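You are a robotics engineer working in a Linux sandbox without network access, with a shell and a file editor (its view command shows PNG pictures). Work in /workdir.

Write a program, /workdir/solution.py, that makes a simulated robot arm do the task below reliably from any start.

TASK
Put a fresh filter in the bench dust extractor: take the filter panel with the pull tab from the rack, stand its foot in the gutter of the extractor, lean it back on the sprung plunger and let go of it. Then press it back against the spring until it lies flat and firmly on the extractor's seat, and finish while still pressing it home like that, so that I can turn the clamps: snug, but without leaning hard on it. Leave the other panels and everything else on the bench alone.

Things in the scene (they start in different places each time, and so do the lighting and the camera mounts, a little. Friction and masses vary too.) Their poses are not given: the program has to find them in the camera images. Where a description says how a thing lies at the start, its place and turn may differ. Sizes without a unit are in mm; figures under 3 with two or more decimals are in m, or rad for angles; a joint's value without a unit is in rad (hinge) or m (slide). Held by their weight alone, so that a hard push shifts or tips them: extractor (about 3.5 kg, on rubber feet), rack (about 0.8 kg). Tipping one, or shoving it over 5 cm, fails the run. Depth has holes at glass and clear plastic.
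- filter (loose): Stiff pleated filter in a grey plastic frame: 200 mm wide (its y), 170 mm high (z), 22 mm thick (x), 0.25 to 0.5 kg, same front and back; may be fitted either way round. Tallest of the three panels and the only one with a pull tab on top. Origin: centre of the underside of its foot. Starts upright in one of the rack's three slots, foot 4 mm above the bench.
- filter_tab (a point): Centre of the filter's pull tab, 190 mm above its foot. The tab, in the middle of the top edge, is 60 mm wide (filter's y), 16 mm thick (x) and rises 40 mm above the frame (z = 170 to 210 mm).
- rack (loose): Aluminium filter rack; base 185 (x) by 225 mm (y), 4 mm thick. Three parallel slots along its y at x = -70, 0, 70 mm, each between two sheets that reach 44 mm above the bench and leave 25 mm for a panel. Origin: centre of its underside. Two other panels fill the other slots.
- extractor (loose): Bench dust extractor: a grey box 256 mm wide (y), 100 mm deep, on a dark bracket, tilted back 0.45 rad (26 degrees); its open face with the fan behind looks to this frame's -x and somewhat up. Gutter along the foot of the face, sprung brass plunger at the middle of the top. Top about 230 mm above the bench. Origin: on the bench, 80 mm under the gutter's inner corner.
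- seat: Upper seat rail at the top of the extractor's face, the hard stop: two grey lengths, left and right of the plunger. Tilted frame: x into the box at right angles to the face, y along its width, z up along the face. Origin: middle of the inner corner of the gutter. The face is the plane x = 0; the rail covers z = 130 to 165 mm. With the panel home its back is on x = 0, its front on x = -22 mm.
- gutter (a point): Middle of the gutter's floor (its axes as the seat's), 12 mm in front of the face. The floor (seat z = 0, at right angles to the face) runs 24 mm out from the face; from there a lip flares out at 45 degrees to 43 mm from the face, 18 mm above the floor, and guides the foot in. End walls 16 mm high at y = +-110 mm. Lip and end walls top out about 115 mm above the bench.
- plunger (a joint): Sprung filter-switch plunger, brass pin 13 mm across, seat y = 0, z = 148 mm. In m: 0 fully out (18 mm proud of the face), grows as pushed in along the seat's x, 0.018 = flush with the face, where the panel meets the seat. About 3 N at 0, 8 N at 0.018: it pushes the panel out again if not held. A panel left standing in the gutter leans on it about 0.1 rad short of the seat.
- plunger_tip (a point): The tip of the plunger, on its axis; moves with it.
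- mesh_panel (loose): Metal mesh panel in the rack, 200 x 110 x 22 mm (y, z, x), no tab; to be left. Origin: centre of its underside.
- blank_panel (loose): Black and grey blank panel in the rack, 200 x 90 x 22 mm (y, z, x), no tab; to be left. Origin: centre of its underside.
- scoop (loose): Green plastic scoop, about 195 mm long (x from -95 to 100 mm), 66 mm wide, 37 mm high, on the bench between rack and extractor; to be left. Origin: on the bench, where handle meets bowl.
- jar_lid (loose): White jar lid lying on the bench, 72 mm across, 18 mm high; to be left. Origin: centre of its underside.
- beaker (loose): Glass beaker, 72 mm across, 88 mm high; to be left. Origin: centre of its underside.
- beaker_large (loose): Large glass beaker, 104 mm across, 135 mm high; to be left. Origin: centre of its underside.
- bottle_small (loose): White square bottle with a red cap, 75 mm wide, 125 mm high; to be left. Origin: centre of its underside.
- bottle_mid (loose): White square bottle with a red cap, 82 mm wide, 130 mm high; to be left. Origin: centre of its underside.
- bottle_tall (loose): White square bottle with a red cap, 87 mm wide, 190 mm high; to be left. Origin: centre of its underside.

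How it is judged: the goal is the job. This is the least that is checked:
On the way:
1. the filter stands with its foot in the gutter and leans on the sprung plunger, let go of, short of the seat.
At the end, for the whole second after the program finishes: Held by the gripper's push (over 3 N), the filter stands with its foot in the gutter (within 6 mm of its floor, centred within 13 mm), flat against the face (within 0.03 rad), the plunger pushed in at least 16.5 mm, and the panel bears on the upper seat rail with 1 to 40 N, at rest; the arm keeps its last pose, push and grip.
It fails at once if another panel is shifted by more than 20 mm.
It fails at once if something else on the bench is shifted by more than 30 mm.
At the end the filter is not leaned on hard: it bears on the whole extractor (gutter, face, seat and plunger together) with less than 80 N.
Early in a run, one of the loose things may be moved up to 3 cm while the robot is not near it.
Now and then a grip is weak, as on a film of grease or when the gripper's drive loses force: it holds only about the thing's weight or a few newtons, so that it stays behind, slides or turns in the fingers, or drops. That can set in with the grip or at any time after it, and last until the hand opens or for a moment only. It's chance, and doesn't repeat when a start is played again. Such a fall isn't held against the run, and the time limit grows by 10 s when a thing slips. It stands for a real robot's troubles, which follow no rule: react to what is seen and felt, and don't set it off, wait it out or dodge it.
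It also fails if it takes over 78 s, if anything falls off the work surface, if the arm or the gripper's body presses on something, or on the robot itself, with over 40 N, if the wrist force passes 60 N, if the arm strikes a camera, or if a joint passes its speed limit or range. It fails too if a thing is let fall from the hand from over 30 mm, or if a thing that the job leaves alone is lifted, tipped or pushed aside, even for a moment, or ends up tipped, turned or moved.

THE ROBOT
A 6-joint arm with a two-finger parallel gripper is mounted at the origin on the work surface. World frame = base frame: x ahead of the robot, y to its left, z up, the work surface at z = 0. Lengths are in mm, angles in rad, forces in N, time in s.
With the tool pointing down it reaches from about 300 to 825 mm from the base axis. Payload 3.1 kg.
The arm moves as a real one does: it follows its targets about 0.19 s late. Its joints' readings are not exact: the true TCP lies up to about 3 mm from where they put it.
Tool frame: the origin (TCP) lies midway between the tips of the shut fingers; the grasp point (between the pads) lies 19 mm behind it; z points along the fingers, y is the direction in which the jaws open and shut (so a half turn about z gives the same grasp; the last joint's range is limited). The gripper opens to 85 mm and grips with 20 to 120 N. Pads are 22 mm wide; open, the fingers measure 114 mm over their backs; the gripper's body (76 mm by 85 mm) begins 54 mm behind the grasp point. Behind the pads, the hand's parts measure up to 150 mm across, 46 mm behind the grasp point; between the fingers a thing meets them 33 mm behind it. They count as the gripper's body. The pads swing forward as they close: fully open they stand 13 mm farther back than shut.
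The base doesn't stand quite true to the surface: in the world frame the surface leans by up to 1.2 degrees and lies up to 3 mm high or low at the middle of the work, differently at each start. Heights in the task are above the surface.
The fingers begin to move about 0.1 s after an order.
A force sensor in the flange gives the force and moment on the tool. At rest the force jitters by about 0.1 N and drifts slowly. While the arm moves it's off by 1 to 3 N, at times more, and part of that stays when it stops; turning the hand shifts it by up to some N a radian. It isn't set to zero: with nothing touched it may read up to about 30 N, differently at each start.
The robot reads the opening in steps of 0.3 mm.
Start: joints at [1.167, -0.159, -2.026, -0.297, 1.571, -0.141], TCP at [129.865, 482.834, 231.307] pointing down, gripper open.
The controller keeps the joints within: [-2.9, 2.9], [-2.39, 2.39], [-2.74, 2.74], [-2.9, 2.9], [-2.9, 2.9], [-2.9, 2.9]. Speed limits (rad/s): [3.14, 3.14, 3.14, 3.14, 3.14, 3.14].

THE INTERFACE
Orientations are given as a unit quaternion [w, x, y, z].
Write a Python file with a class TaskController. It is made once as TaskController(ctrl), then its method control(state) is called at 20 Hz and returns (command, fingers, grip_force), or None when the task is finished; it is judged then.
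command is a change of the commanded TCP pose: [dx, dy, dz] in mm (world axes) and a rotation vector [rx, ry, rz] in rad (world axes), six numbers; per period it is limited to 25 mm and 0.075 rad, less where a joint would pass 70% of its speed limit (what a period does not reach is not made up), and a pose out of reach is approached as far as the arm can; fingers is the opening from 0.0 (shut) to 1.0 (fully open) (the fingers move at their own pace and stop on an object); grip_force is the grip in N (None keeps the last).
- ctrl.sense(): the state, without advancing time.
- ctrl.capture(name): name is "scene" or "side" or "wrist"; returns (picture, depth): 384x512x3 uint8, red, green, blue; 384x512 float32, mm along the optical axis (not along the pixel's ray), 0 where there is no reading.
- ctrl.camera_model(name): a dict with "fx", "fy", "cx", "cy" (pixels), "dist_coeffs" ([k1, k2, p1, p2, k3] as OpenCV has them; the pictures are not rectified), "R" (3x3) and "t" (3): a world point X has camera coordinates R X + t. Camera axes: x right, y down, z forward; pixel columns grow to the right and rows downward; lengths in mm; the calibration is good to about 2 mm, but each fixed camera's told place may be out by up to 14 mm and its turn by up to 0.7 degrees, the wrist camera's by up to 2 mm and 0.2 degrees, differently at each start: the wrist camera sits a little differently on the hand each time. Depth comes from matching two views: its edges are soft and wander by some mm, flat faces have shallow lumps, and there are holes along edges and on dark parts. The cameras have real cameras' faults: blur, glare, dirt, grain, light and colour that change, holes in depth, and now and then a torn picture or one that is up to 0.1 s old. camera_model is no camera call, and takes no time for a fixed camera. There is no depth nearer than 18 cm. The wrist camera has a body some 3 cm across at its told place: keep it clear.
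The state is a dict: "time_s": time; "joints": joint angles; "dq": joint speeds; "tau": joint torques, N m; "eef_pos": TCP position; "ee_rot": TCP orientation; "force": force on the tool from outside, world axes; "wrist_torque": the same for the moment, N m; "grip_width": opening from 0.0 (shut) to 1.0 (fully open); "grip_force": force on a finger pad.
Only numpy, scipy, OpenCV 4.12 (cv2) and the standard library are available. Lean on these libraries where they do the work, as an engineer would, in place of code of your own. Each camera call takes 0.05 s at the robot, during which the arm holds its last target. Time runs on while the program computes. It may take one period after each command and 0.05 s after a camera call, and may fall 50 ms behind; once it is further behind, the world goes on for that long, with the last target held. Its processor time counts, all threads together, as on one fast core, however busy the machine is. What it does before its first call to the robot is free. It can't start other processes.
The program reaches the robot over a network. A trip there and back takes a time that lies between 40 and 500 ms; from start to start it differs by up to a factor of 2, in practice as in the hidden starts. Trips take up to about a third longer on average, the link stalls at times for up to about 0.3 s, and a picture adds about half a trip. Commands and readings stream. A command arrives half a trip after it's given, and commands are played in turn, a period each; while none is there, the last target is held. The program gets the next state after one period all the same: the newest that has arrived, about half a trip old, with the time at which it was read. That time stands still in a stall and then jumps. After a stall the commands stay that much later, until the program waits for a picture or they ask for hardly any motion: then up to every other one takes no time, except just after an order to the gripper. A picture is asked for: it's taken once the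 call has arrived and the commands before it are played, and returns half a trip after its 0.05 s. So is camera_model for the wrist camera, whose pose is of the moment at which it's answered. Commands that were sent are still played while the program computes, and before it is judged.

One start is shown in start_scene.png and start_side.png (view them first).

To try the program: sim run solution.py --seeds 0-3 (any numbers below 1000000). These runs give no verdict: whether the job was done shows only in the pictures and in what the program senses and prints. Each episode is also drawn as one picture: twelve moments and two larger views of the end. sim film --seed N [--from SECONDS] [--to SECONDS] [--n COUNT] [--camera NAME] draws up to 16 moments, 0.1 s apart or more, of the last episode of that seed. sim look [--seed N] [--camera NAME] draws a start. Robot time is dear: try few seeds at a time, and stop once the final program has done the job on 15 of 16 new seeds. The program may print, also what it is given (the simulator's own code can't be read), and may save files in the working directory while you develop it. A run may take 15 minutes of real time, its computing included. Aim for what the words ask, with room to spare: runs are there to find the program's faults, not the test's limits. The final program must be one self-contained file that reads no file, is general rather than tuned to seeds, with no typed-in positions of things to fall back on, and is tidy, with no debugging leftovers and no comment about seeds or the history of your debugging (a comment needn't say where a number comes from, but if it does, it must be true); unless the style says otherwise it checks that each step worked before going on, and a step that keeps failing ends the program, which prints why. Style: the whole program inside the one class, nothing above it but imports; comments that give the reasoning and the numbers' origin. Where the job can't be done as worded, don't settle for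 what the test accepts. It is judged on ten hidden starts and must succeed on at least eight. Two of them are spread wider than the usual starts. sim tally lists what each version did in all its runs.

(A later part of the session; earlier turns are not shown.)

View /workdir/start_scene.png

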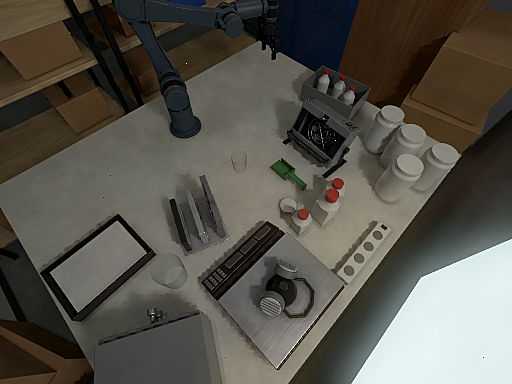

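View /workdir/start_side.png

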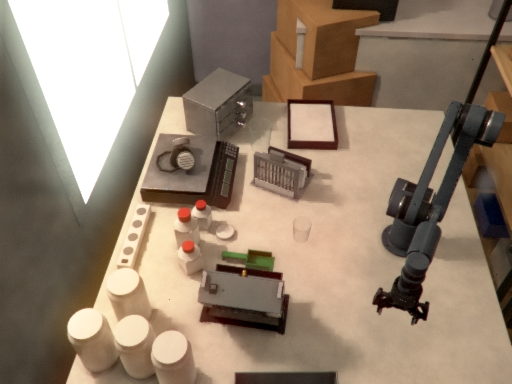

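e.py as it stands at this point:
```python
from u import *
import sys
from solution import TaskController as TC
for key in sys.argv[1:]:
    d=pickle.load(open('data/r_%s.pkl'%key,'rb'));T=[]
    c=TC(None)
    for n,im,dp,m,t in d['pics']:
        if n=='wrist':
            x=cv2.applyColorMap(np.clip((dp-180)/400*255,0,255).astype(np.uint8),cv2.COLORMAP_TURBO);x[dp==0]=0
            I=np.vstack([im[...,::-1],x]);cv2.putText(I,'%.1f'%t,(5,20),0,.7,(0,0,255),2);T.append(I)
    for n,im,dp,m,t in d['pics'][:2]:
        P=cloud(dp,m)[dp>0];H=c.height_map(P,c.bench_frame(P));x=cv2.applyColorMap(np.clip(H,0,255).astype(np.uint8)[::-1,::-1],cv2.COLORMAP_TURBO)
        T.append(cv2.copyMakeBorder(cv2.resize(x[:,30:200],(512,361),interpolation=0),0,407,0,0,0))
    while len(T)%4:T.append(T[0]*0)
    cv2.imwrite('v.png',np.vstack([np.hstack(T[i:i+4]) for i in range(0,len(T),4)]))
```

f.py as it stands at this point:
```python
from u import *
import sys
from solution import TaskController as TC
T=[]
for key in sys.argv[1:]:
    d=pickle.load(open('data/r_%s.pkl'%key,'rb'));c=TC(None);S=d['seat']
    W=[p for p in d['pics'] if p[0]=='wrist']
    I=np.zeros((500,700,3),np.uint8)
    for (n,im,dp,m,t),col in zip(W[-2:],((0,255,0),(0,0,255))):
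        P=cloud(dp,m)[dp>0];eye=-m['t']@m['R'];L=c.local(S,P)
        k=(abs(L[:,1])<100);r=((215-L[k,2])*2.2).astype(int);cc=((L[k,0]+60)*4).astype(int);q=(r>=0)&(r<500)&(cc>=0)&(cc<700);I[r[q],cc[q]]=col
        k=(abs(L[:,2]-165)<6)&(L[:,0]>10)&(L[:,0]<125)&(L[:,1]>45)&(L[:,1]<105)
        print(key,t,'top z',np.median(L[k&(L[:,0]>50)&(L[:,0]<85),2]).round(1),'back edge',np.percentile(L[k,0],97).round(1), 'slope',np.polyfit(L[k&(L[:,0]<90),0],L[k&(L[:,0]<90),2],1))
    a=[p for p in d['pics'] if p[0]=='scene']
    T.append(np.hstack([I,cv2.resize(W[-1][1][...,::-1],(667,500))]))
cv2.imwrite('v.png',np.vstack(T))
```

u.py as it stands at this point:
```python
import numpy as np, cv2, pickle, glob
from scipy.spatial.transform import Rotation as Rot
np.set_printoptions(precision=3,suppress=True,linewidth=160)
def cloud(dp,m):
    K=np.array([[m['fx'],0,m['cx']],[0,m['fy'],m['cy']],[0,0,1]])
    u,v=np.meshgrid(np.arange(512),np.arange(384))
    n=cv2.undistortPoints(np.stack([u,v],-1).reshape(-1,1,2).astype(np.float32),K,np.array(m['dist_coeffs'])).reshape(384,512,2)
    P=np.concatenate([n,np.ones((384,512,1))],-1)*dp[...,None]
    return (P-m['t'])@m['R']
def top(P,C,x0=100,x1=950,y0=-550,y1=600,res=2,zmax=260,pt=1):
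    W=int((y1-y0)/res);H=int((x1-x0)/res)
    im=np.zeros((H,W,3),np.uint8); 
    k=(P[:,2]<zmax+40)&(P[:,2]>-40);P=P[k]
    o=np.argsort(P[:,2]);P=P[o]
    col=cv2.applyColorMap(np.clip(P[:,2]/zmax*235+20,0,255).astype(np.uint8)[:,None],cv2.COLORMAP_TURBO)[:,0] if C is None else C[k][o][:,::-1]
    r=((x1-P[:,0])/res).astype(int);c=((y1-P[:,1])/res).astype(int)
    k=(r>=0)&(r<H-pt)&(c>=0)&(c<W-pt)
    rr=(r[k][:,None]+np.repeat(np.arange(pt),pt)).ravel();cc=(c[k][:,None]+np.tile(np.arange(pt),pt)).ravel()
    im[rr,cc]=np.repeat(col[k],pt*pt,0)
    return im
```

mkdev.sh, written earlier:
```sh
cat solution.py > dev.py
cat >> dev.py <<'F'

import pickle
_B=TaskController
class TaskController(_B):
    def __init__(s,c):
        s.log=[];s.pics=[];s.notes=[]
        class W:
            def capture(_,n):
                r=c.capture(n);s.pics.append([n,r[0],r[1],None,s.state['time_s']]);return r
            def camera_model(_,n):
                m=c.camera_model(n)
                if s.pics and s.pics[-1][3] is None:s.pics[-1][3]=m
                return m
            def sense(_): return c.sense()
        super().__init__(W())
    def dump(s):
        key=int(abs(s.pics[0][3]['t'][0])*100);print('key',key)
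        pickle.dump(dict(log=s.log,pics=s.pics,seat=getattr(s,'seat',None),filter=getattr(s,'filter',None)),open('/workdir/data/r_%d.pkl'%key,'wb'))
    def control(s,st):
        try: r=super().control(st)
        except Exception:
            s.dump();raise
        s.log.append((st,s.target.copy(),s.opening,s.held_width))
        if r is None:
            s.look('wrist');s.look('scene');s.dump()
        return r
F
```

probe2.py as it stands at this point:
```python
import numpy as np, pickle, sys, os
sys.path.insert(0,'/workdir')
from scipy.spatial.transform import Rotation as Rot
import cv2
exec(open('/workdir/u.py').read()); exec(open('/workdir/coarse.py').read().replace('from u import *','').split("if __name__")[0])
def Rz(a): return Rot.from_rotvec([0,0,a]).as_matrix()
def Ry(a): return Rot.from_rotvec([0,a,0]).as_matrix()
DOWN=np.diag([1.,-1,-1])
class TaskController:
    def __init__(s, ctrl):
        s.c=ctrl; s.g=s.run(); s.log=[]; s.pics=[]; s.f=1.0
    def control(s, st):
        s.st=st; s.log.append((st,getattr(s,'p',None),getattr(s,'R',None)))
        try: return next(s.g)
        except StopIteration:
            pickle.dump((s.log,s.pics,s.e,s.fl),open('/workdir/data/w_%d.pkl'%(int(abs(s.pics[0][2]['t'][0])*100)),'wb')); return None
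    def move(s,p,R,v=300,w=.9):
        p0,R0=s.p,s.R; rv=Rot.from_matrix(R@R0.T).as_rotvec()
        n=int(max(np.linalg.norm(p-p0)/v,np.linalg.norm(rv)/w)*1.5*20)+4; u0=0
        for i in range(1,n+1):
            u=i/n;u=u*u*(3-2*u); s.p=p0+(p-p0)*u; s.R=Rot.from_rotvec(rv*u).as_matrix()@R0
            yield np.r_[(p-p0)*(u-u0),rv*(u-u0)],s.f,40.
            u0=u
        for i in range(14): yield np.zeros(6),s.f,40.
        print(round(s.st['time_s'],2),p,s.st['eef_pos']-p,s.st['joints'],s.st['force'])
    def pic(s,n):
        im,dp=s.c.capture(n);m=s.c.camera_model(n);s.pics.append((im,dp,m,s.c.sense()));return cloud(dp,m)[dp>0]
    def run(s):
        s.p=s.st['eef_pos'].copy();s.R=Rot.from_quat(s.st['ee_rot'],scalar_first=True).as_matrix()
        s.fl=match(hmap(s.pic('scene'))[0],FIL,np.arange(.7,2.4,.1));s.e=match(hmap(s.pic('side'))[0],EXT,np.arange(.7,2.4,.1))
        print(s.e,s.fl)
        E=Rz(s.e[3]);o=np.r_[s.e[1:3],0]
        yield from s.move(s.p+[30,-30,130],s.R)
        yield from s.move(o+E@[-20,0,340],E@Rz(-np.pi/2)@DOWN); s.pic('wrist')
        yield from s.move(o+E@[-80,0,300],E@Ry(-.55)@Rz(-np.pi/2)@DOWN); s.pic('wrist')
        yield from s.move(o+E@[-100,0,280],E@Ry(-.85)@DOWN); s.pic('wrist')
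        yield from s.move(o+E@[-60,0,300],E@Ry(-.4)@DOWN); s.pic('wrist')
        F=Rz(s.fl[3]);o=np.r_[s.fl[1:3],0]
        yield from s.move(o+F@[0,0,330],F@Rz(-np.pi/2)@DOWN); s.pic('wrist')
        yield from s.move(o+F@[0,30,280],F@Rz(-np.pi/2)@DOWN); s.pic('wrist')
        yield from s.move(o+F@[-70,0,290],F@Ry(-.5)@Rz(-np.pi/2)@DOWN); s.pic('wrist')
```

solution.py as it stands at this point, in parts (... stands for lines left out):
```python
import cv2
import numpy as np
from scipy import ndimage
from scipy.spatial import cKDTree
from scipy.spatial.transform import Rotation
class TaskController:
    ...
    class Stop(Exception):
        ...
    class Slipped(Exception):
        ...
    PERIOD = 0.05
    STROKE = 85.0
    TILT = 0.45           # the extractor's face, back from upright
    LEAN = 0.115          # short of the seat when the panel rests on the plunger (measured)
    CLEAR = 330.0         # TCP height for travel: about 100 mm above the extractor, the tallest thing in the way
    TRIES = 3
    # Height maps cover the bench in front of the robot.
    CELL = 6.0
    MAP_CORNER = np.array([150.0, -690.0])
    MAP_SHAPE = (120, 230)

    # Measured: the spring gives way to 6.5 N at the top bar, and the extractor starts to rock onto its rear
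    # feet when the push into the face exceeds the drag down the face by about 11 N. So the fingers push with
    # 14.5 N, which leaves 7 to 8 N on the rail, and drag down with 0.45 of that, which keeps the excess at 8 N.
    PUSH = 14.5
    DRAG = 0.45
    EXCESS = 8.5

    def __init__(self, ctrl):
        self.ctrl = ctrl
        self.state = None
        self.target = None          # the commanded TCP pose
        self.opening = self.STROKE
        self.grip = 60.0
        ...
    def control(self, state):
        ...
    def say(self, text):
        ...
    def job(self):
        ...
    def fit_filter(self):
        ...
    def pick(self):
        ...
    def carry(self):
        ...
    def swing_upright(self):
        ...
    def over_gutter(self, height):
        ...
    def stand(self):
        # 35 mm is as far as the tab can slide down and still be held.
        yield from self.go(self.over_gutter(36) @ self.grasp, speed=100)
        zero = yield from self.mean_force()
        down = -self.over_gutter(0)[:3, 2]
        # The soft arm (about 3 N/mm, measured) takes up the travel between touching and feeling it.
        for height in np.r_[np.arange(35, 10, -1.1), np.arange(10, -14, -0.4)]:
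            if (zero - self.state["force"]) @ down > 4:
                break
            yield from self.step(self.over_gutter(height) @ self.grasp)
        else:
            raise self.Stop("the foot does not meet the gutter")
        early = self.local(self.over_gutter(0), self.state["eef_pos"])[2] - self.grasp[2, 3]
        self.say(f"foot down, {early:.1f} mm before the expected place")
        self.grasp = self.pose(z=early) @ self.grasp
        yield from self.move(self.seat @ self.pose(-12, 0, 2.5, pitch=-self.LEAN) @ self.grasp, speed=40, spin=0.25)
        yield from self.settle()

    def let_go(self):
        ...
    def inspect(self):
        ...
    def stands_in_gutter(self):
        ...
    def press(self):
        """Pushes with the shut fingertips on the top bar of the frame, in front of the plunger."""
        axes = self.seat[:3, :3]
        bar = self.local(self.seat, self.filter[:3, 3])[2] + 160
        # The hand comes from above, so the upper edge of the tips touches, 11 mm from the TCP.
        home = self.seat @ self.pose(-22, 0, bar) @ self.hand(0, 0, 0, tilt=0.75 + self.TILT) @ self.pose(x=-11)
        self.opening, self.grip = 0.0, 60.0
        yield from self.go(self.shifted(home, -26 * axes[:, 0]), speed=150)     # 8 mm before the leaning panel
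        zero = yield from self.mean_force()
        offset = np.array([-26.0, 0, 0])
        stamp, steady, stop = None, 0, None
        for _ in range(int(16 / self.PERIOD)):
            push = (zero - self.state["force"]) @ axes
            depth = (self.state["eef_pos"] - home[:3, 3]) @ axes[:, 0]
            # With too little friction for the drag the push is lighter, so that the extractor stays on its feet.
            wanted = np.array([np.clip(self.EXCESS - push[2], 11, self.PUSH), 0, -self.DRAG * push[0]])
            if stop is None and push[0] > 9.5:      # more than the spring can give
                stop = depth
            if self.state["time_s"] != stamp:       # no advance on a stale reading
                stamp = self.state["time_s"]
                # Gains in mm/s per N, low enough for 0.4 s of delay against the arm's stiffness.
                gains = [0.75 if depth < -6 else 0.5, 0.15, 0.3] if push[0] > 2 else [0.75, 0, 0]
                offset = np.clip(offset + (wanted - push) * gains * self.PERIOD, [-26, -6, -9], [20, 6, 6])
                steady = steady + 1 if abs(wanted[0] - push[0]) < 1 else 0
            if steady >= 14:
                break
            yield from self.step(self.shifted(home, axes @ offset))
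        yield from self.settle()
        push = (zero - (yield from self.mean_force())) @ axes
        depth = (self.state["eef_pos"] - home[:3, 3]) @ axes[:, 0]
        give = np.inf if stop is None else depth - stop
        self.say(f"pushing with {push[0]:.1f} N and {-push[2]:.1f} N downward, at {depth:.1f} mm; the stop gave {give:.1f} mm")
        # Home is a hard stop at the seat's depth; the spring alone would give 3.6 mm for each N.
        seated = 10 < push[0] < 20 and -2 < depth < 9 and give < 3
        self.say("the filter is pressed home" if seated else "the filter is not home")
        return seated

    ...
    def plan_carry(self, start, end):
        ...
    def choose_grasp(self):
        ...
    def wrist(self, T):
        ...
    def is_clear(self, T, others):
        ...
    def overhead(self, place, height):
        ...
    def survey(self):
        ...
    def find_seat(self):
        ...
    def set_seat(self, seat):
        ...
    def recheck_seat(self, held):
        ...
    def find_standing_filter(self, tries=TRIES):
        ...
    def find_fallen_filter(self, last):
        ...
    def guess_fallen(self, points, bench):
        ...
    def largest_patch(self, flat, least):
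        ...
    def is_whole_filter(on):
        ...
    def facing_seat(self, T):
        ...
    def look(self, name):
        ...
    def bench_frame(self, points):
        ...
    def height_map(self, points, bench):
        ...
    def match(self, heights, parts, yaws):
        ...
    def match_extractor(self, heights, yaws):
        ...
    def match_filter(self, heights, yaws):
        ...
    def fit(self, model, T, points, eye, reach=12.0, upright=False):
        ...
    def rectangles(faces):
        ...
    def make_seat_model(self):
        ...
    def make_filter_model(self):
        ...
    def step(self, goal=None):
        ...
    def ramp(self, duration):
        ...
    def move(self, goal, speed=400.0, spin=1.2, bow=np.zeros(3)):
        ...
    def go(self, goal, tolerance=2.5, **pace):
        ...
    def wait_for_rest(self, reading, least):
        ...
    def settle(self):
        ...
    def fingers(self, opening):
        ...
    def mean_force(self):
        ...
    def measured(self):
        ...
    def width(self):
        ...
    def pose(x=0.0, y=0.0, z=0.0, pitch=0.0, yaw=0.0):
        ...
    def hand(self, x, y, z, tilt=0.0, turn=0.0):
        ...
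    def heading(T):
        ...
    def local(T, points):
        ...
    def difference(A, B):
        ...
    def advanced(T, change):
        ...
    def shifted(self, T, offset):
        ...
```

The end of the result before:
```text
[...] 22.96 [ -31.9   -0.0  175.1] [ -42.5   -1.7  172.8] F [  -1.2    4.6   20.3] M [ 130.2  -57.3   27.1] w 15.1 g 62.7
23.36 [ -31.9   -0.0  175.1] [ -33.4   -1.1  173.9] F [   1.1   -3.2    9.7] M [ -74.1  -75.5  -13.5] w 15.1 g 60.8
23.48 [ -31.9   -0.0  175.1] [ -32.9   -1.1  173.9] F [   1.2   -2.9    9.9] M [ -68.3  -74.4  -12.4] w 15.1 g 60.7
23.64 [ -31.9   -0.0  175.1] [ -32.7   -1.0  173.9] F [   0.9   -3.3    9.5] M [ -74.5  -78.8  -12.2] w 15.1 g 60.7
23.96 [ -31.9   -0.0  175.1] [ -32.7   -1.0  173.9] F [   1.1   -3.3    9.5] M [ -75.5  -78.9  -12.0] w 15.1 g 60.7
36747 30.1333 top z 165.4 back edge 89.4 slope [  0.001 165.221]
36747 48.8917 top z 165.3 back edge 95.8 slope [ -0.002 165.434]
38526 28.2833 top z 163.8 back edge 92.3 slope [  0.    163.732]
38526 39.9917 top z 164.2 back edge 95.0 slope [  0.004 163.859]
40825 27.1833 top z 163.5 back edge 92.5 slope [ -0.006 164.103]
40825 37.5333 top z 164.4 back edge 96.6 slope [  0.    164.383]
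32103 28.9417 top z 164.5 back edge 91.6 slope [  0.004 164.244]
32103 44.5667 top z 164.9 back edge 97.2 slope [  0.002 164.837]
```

```bash
cd /workdir; python3 - <<'E'
s=open('solution.py').read()
a=s.index("        offset = np.array([-26.0, 0, 0])");b=s.index("        give = np.inf if stop")
s=s[:a]+'''        offset = np.array([-26.0, 0, 0])
        stamp, firm, stop = None, 0, None
        for _ in range(int(14 / self.PERIOD)):
            push = (zero - self.state["force"]) @ axes
            depth = (self.state["eef_pos"] - home[:3, 3]) @ axes[:, 0]
            if stop is None and push[0] > 9.5:      # more than the spring can give
                stop = depth
            if self.state["time_s"] != stamp:       # no advance on a stale reading
                stamp = self.state["time_s"]
                # The joints stick, and a loop that pulls both ways hunts: so the hand only goes in and down,
                # unless the push is well too hard. The gains (mm/s per N) allow for 0.4 s of delay.
                short = self.PUSH - push[0]
                velocity = np.array([(0.8 if depth < -3 else 0.45) * max(short, min(short + 2.5, 0)), 0, 0])
                if push[0] > 2:
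                    velocity[1:] = -0.2 * push[1], 0.5 * min(-min(0.6 * push[0], self.DRAG) - push[2], 0)
                offset = np.clip(offset + velocity * self.PERIOD, [-26, -5, -6], [20, 5, 0])
                # The push is to hold for half a second, or for two if the drag is still short.
                firm = firm + (4 if push[0] + push[2] < 9.5 else 1) if -3.5 < short < 1.5 else 0
            if firm >= 40:
                break
            yield from self.step(self.shifted(home, axes @ offset))
        yield from self.settle()
        push = (zero - (yield from self.mean_force())) @ axes
        depth = (self.state["eef_pos"] - home[:3, 3]) @ axes[:, 0]
'''+s[b:]
s=s.replace('''    # 14.5 N, which leaves 7 to 8 N on the rail, and drag down with 0.45 of that, which keeps the excess at 8 N.
    PUSH = 14.5
    DRAG = 0.45
    EXCESS = 8.5
''','''    # 14.5 N, which leaves 7 to 8 N on the rail, and drag down with 6.5 N, which also holds the foot in the gutter.
    PUSH = 14.5
    DRAG = 6.5
''')
s=s.replace('''        self.grasp = self.pose(z=early) @ self.grasp
''','''        self.grasp = self.pose(z=early) @ self.grasp
        yield from self.move(self.over_gutter(1) @ self.grasp)
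''')
open('solution.py','w').write(s)
s=open('mkdev.sh').read()
s=s.replace('''        s.log.append(''','''        if r is not None and DROP:
            if s.held_width and not hasattr(s,'k'): s.k=0
            if hasattr(s,'k'):
                s.k+=1;when=DROP[int(abs(s.pics[0][3]['t'][0])*100)%len(DROP)]*20
                if when<=s.k<when+5:
                    r=(r[0],0.45,r[2])
                    if s.k<when+1:s.say('TEST DROP %.1f at %s'%(when/20,s.state['eef_pos'].round()))
        s.log.append(''').replace("import pickle\n","import pickle\nDROP=eval(open('/workdir/drop.txt').read())\n")
open('mkdev.sh','w').write(s)
E
sh mkdev.sh; echo "[2.0]" > drop.txt; sim run dev.py --seeds 1,7;  echo "[0.1]" > drop.txt; sim run dev.py --seeds 11; echo "[3.4]" > drop.txt; sim run dev.py --seeds 4
```

```text
seed 1: ran (58.34 s, 0.75 s of it while the program computed)
  peaks (forces smoothed over 0.04 s; joint_speed as a share of its limit): {'wrist_N': 19.69, 'joint_speed': 0.43}
  printed:
    [ 6.3 s] seat at [590. 317.  84.], heading 1.85
    [10.1 s] filter at [ 443. -345.   10.], heading 1.40
    [13.4 s] holding the tab, opening 15.1 mm
    [15.4 s] TEST DROP 2.0 at [ 462. -283.  344.]
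    [16.2 s] the filter has slipped
    [21.7 s] filter found at [ 544. -185.   21.], 1.46 rad from upright
    [21.7 s] in the seat's frame the foot is at (-396.9, 180.6, -261.9) mm, -0.959 rad short of the seat
    [27.5 s] holding the tab, opening 56.1 mm
    [39.6 s] foot down, -1.4 mm before the expected place
    [47.9 s] in the seat's frame the foot is at (-10.4, 0.4, 0.2) mm, 0.119 rad short of the seat
    [56.2 s] pushing with 15.7 N and 8.6 N downward, at 3.4 mm; the stop gave 0.3 mm
    [56.2 s] the filter is pressed home
    key 38015
seed 7: ran (58.03 s, 0.7 s of it while the program computed)
  peaks (forces smoothed over 0.04 s; joint_speed as a share of its limit): {'wrist_N': 22.01, 'joint_speed': 0.57}
  printed:
    [ 6.6 s] seat at [466. 149.  89.], heading 1.41
    [ 9.7 s] filter at [ 517. -306.    6.], heading 1.53
    [13.5 s] holding the tab, opening 15.1 mm
    [15.5 s] TEST DROP 2.0 at [ 498. -193.  328.]
    [16.2 s] the filter has slipped
    [21.7 s] filter found at [ 577. -117.   16.], 1.27 rad from upright
    [21.7 s] in the seat's frame the foot is at (-189.3, -150.8, -171.9) mm, -0.811 rad short of the seat
    [27.2 s] holding the tab, opening 56.1 mm
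    [38.1 s] foot down, -3.1 mm before the expected place
    [46.5 s] in the seat's frame the foot is at (-10.7, -0.9, -0.1) mm, 0.124 rad short of the seat
    [56.0 s] pushing with 15.3 N and 6.7 N downward, at 3.8 mm; the stop gave 0.3 mm
    [56.0 s] the filter is pressed home
    key 37732
seed 1 drawn, picture: /workdir/pics/film_22_1.png
seed 7 drawn, picture: /workdir/pics/film_22_7.png
2 run
seed 11: ran (48.55 s, 0.62 s of it while the program computed)
  peaks (forces smoothed over 0.04 s; joint_speed as a share of its limit): {'wrist_N': 17.58, 'joint_speed': 0.43}
  printed:
    [ 6.5 s] seat at [527. 224.  78.], heading 1.29
    [ 9.9 s] filter at [ 453. -248.    4.], heading 1.08
    [13.1 s] holding the tab, opening 15.1 mm
    [13.1 s] TEST DROP 0.1 at [ 452. -245.  178.]
    [13.9 s] the filter has slipped
    [16.9 s] filter at [ 453. -249.    4.], heading 1.08
    [20.0 s] holding the tab, opening 15.1 mm
    [29.9 s] foot down, 1.0 mm before the expected place
    [36.0 s] in the seat's frame the foot is at (-10.2, -4.0, 0.7) mm, 0.123 rad short of the seat
    [46.7 s] pushing with 14.2 N and 5.2 N downward, at 3.5 mm; the stop gave 0.3 mm
    [46.7 s] the filter is pressed home
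    key 32103
seed 11 drawn, picture: /workdir/pics/film_23_11.png
1 run
seed 4: ran (58.73 s, 0.78 s of it while the program computed)
  peaks (forces smoothed over 0.04 s; joint_speed as a share of its limit): {'wrist_N': 18.72, 'joint_speed': 0.44}
  printed:
    [ 6.8 s] seat at [538. 172.  86.], heading 1.33
    [10.2 s] filter at [ 505. -220.   11.], heading 1.33
    [13.4 s] holding the tab, opening 15.1 mm
    [17.4 s] TEST DROP 3.4 at [533. 151. 322.]
    [18.1 s] the filter has slipped
    [30.4 s] filter found at [509. 103.   7.], 0.20 rad from upright
    [30.4 s] in the seat's frame the foot is at (-31.2, 10.8, -103.3) mm, 0.263 rad short of the seat
    [34.4 s] holding the tab, opening 15.1 mm
    [42.3 s] foot down, -0.8 mm before the expected place
    [48.5 s] in the seat's frame the foot is at (-11.1, -0.5, 0.5) mm, 0.119 rad short of the seat
    [56.7 s] pushing with 16.7 N and 7.8 N downward, at 1.8 mm; the stop gave 0.4 mm
    [56.7 s] the filter is pressed home
    key 34288
seed 4 drawn, picture: /workdir/pics/film_24_4.png
1 run
```

View /workdir/pics/film_22_1.png

View /workdir/pics/film_22_7.png

```bash
cd /workdir; python3 e.py 34288; python3 f.py 38015 37732 32103 34288 | grep -v xx; python3 e.py 34288; sim film --seed 4 --from 30 --to 42 --n 12
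```

View /workdir/v.png

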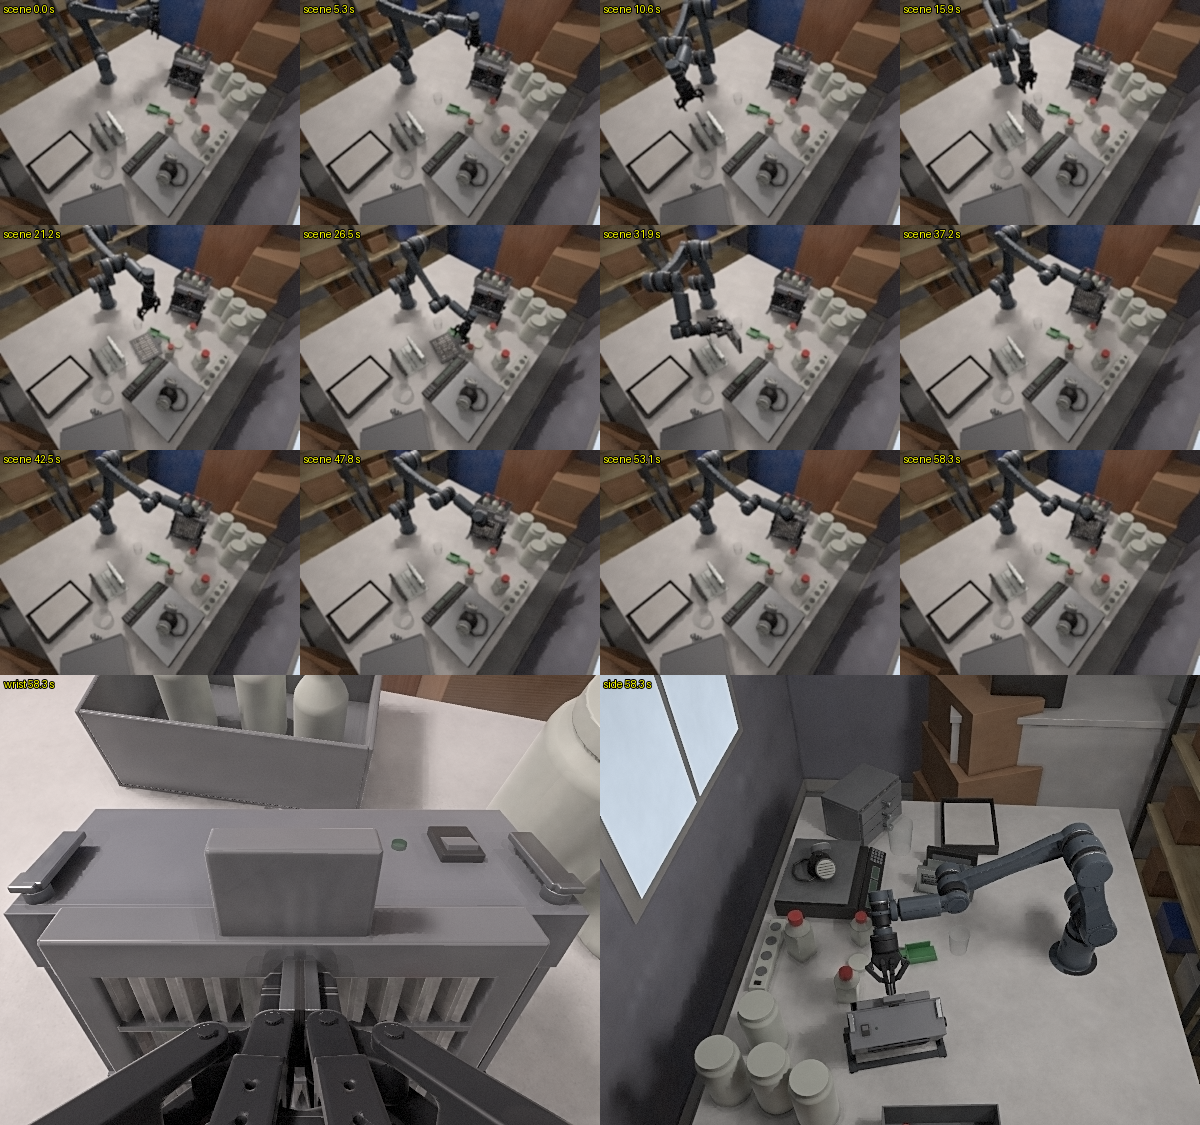

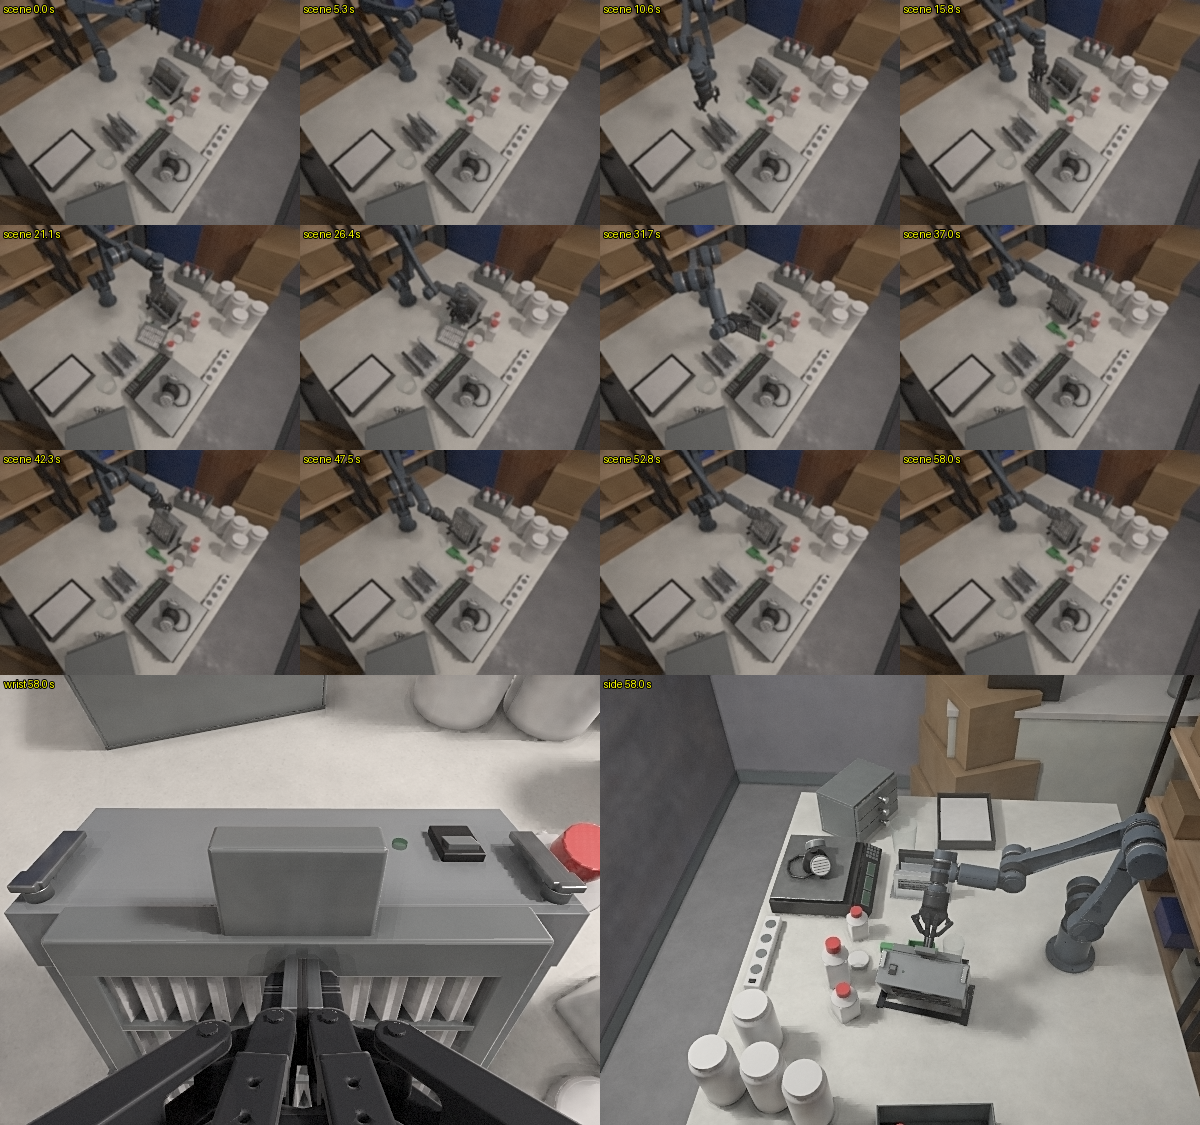

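```text
38015 47.8667 top z 164.1 back edge 93.2 slope [ -0.002 164.242]
38015 56.2417 top z 164.3 back edge 96.3 slope [ -0.001 164.36 ]
37732 46.4833 top z 163.9 back edge 89.7 slope [  0.011 163.178]
37732 55.9917 top z 164.7 back edge 96.4 slope [  0.002 164.555]
32103 36.0417 top z 164.6 back edge 93.3 slope [  0.002 164.492]
32103 46.7417 top z 164.9 back edge 95.9 slope [  0.003 164.78 ]
34288 48.475 top z 164.4 back edge 93.0 slope [  0.003 164.294]
34288 56.7167 top z 164.8 back edge 96.0 slope [  0.003 164.664]
picture: /workdir/pics/part_0_4.png
```

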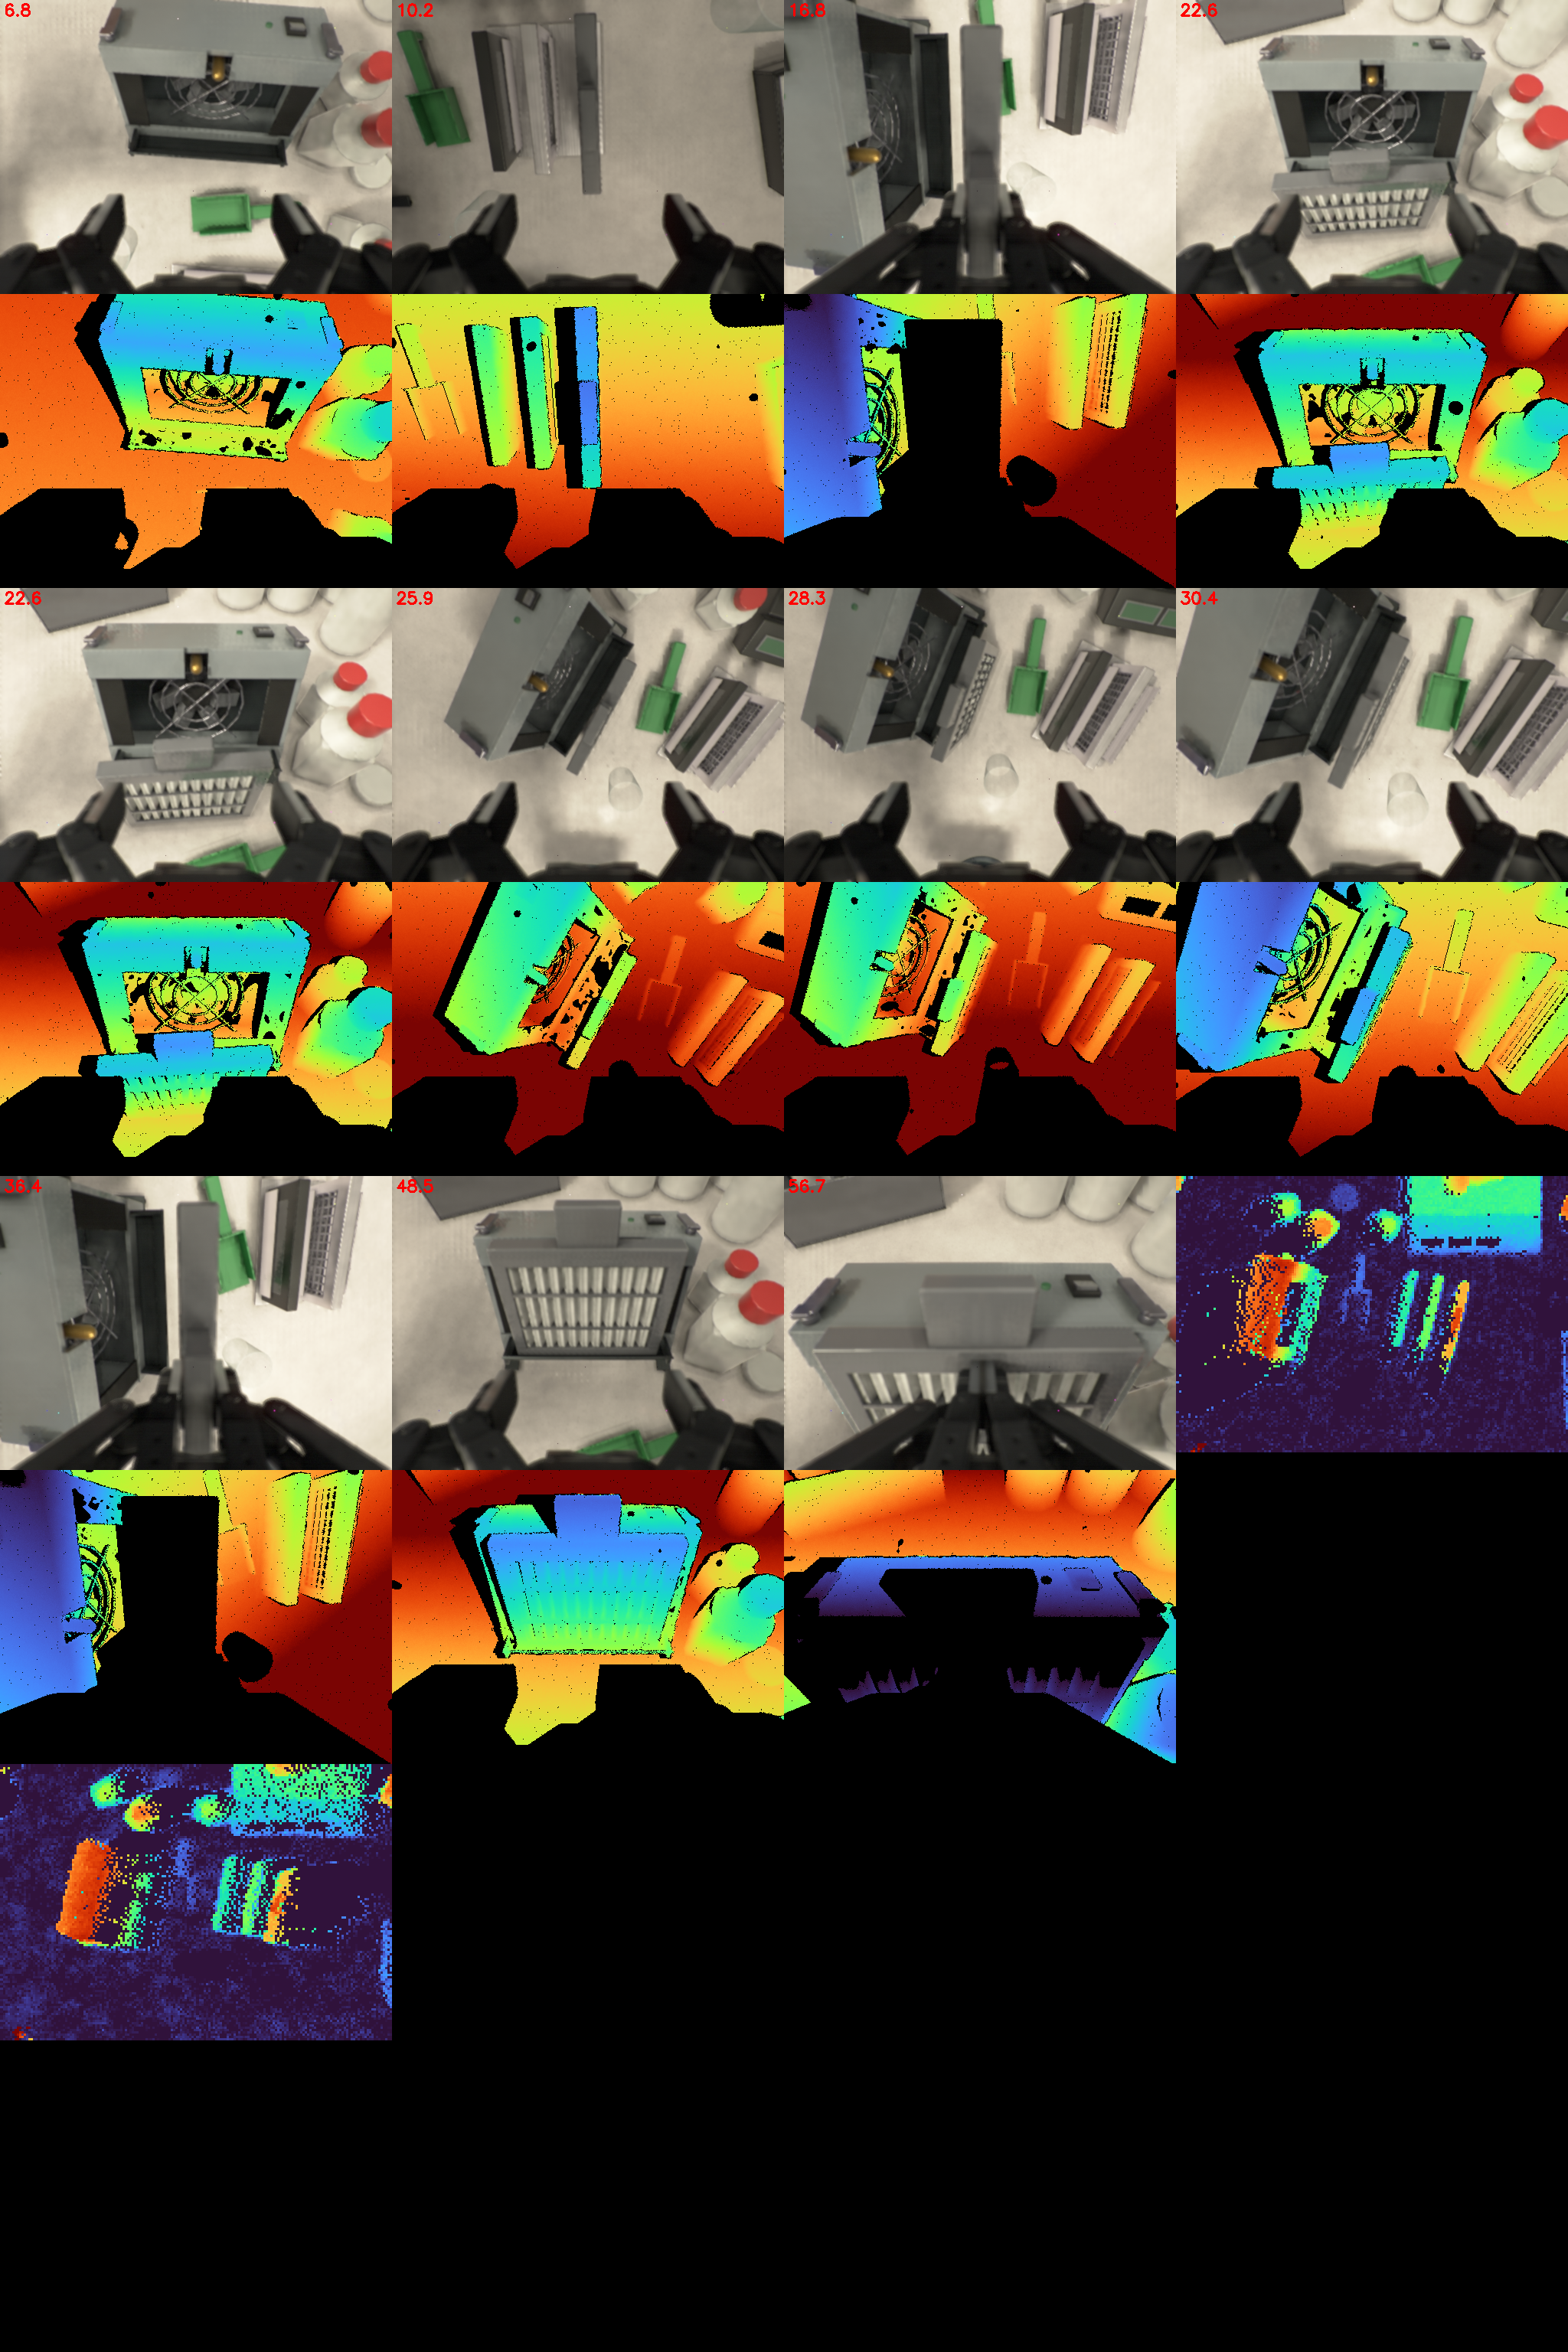

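```bash
cd /workdir; cat > g.py <<'E'
from u import *
from solution import TaskController as TC
c=TC(None)
def q3(T):
    W,w1,q6=c.wrist(T);r=np.sqrt(W[0]**2+W[1]**2-70.3**2);b=np.arctan2(W[1],W[0])-np.arcsin(70.3/np.hypot(*W[:2]))
    r1=w1[0]*np.cos(b)+w1[1]*np.sin(b);D=np.hypot(r1,w1[2]-234.2)
    cs=(D*D-338.05**2-356.35**2)/(2*338.05*356.35)
    return '%4.0f/%3.0f/%.2f'%(r1,w1[2],np.arccos(cs) if cs<1 else -1)
for x,y,h in[(436,129,1.325),(411,221,1.75),(400,120,1.25),(370,100,1.1),(370,100,1.57),(370,100,2.0),(350,200,1.1),(680,350,2.0),(680,350,1.1),(700,250,1.5)]:
    c.set_seat(c.pose(x,y,85,pitch=.45,yaw=h));E=c.extractor;G=c.hand(0,0,174,turn=-np.pi/2)
    print(x,y,h,'look',q3(E@c.hand(-65,0,330,tilt=.4)),'ins',q3(c.over_gutter(70)@G),q3(c.over_gutter(150)@G),'|',[ (q3(E@c.pose(20,0,170)@c.hand(0,0,0,tilt=t)@c.pose(z=-170)),q3(c.seat@c.hand(-52,0,150,tilt=t+.45))) for t in(.75,.55,.35)])
rng=np.random.default_rng(0)
for f in glob.glob('data/r_*'):
    d=pickle.load(open(f,'rb'));W=[p for p in d['pics'] if p[0]=='wrist'];n,im,dp,m,t=W[2]
    i=[k for k,l in enumerate(d['log']) if l[0]['time_s']>=t][0]
    if not d['log'][i][3]:continue
    held=d['log'][i][1]@np.linalg.inv(c.hand(0,0,174,turn=-np.pi/2));P=cloud(dp,m)[dp>0];out=[]
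    c.state={'time_s':0};c.look=lambda n:(P,-m['t']@m['R']);c.say=lambda s:0
    for a in np.arange(8)*np.pi/4:
        c.set_seat(c.advanced(d['seat'],np.r_[30*np.cos(a),30*np.sin(a),0,0,0,rng.uniform(-.08,.08)]));c.recheck_seat(held)
        out.append(np.linalg.norm(c.difference(c.seat,d['seat'])[:3]))
    print(f,np.round(out,1))
E
python3 g.py
```

```text
436 129 1.325 look  185/543/2.05 ins  307/583/1.68  320/662/1.39 | [(' 183/509/2.15', ' 188/403/2.40'), (' 180/523/2.12', ' 199/423/2.33'), (' 194/540/2.05', ' 214/443/2.25')]
411 221 1.75 look  231/560/1.92 ins  298/574/1.72  309/653/1.45 | [(' 256/535/1.93', ' 233/441/2.21'), (' 236/546/1.95', ' 233/449/2.20'), (' 231/556/1.93', ' 238/459/2.16')]
400 120 1.25 look  137/541/2.13 ins  277/586/1.74  291/665/1.45 | [(' 132/511/2.23', ' 142/396/2.51'), (' 131/521/2.20', ' 155/417/2.44'), (' 149/537/2.13', ' 173/439/2.35')]
370 100 1.1 look   86/535/2.21 ins  252/590/1.78  268/669/1.49 | [('  73/510/2.30', '  94/382/2.63'), ('  76/515/2.28', ' 111/407/2.54'), (' 102/531/2.21', ' 132/432/2.44')]
370 100 1.57 look  162/573/2.00 ins  211/572/1.92  222/652/1.64 | [(' 209/558/1.97', ' 165/467/2.30'), (' 173/564/2.01', ' 157/466/2.31'), (' 157/566/2.03', ' 158/468/2.31')]
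370 100 2.0 look  230/598/1.81 ins  166/551/2.06  169/631/1.80 | [(' 318/583/1.65', ' 243/516/2.01'), (' 258/593/1.76', ' 210/508/2.10'), (' 210/591/1.87', ' 187/497/2.18')]
350 200 1.1 look   73/507/2.30 ins  288/597/1.68  306/675/1.38 | [('  18/454/2.50', '  97/330/2.75'), ('  52/474/2.42', ' 118/374/2.61'), ('  99/509/2.27', ' 144/414/2.47')]
680 350 2.0 look  564/566/0.69 ins  566/559/0.69  570/638/-1.00 | [(' 595/530/0.59', ' 565/456/1.02'), (' 572/549/0.70', ' 557/464/1.04'), (' 558/563/0.74', ' 554/471/1.04')]
680 350 1.1 look  441/490/1.49 ins  648/596/-1.00  665/674/-1.00 | [(' 388/372/1.87', ' 475/305/1.61'), (' 422/441/1.66', ' 489/360/1.51'), (' 467/499/1.37', ' 512/409/1.36')]
700 250 1.5 look  484/535/1.22 ins  583/577/0.46  593/656/-1.00 | [(' 471/472/1.42', ' 489/388/1.48'), (' 478/506/1.31', ' 498/418/1.40'), (' 493/536/1.17', ' 510/443/1.31')]
data/r_35605.pkl [2.9 2.9 2.9 2.9 2.9 2.9 2.9 2.9]
data/r_34288.pkl [2. 2. 2. 2. 2. 2. 2. 2.]
data/r_38526.pkl [2.7 2.7 2.7 2.7 2.7 2.7 2.7 2.7]
data/r_40825.pkl [1.7 1.7 1.7 1.7 1.7 1.7 1.7 1.7]
data/r_36747.pkl [3.2 3.2 3.2 3.2 3.2 3.2 3.2 3.2]
data/r_32441.pkl [1.2 1.2 1.2 1.2 1.2 1.2 1.2 1.2]
data/r_37458.pkl [2.8 2.8 2.8 3.  2.5 2.7 2.8 2.8]
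data/r_35141.pkl [1.8 1.8 1.8 1.8 1.8 1.8 1.8 1.8]
data/r_35346.pkl [3.8 3.8 3.8 3.8 4.  3.7 4.  3.9]
```

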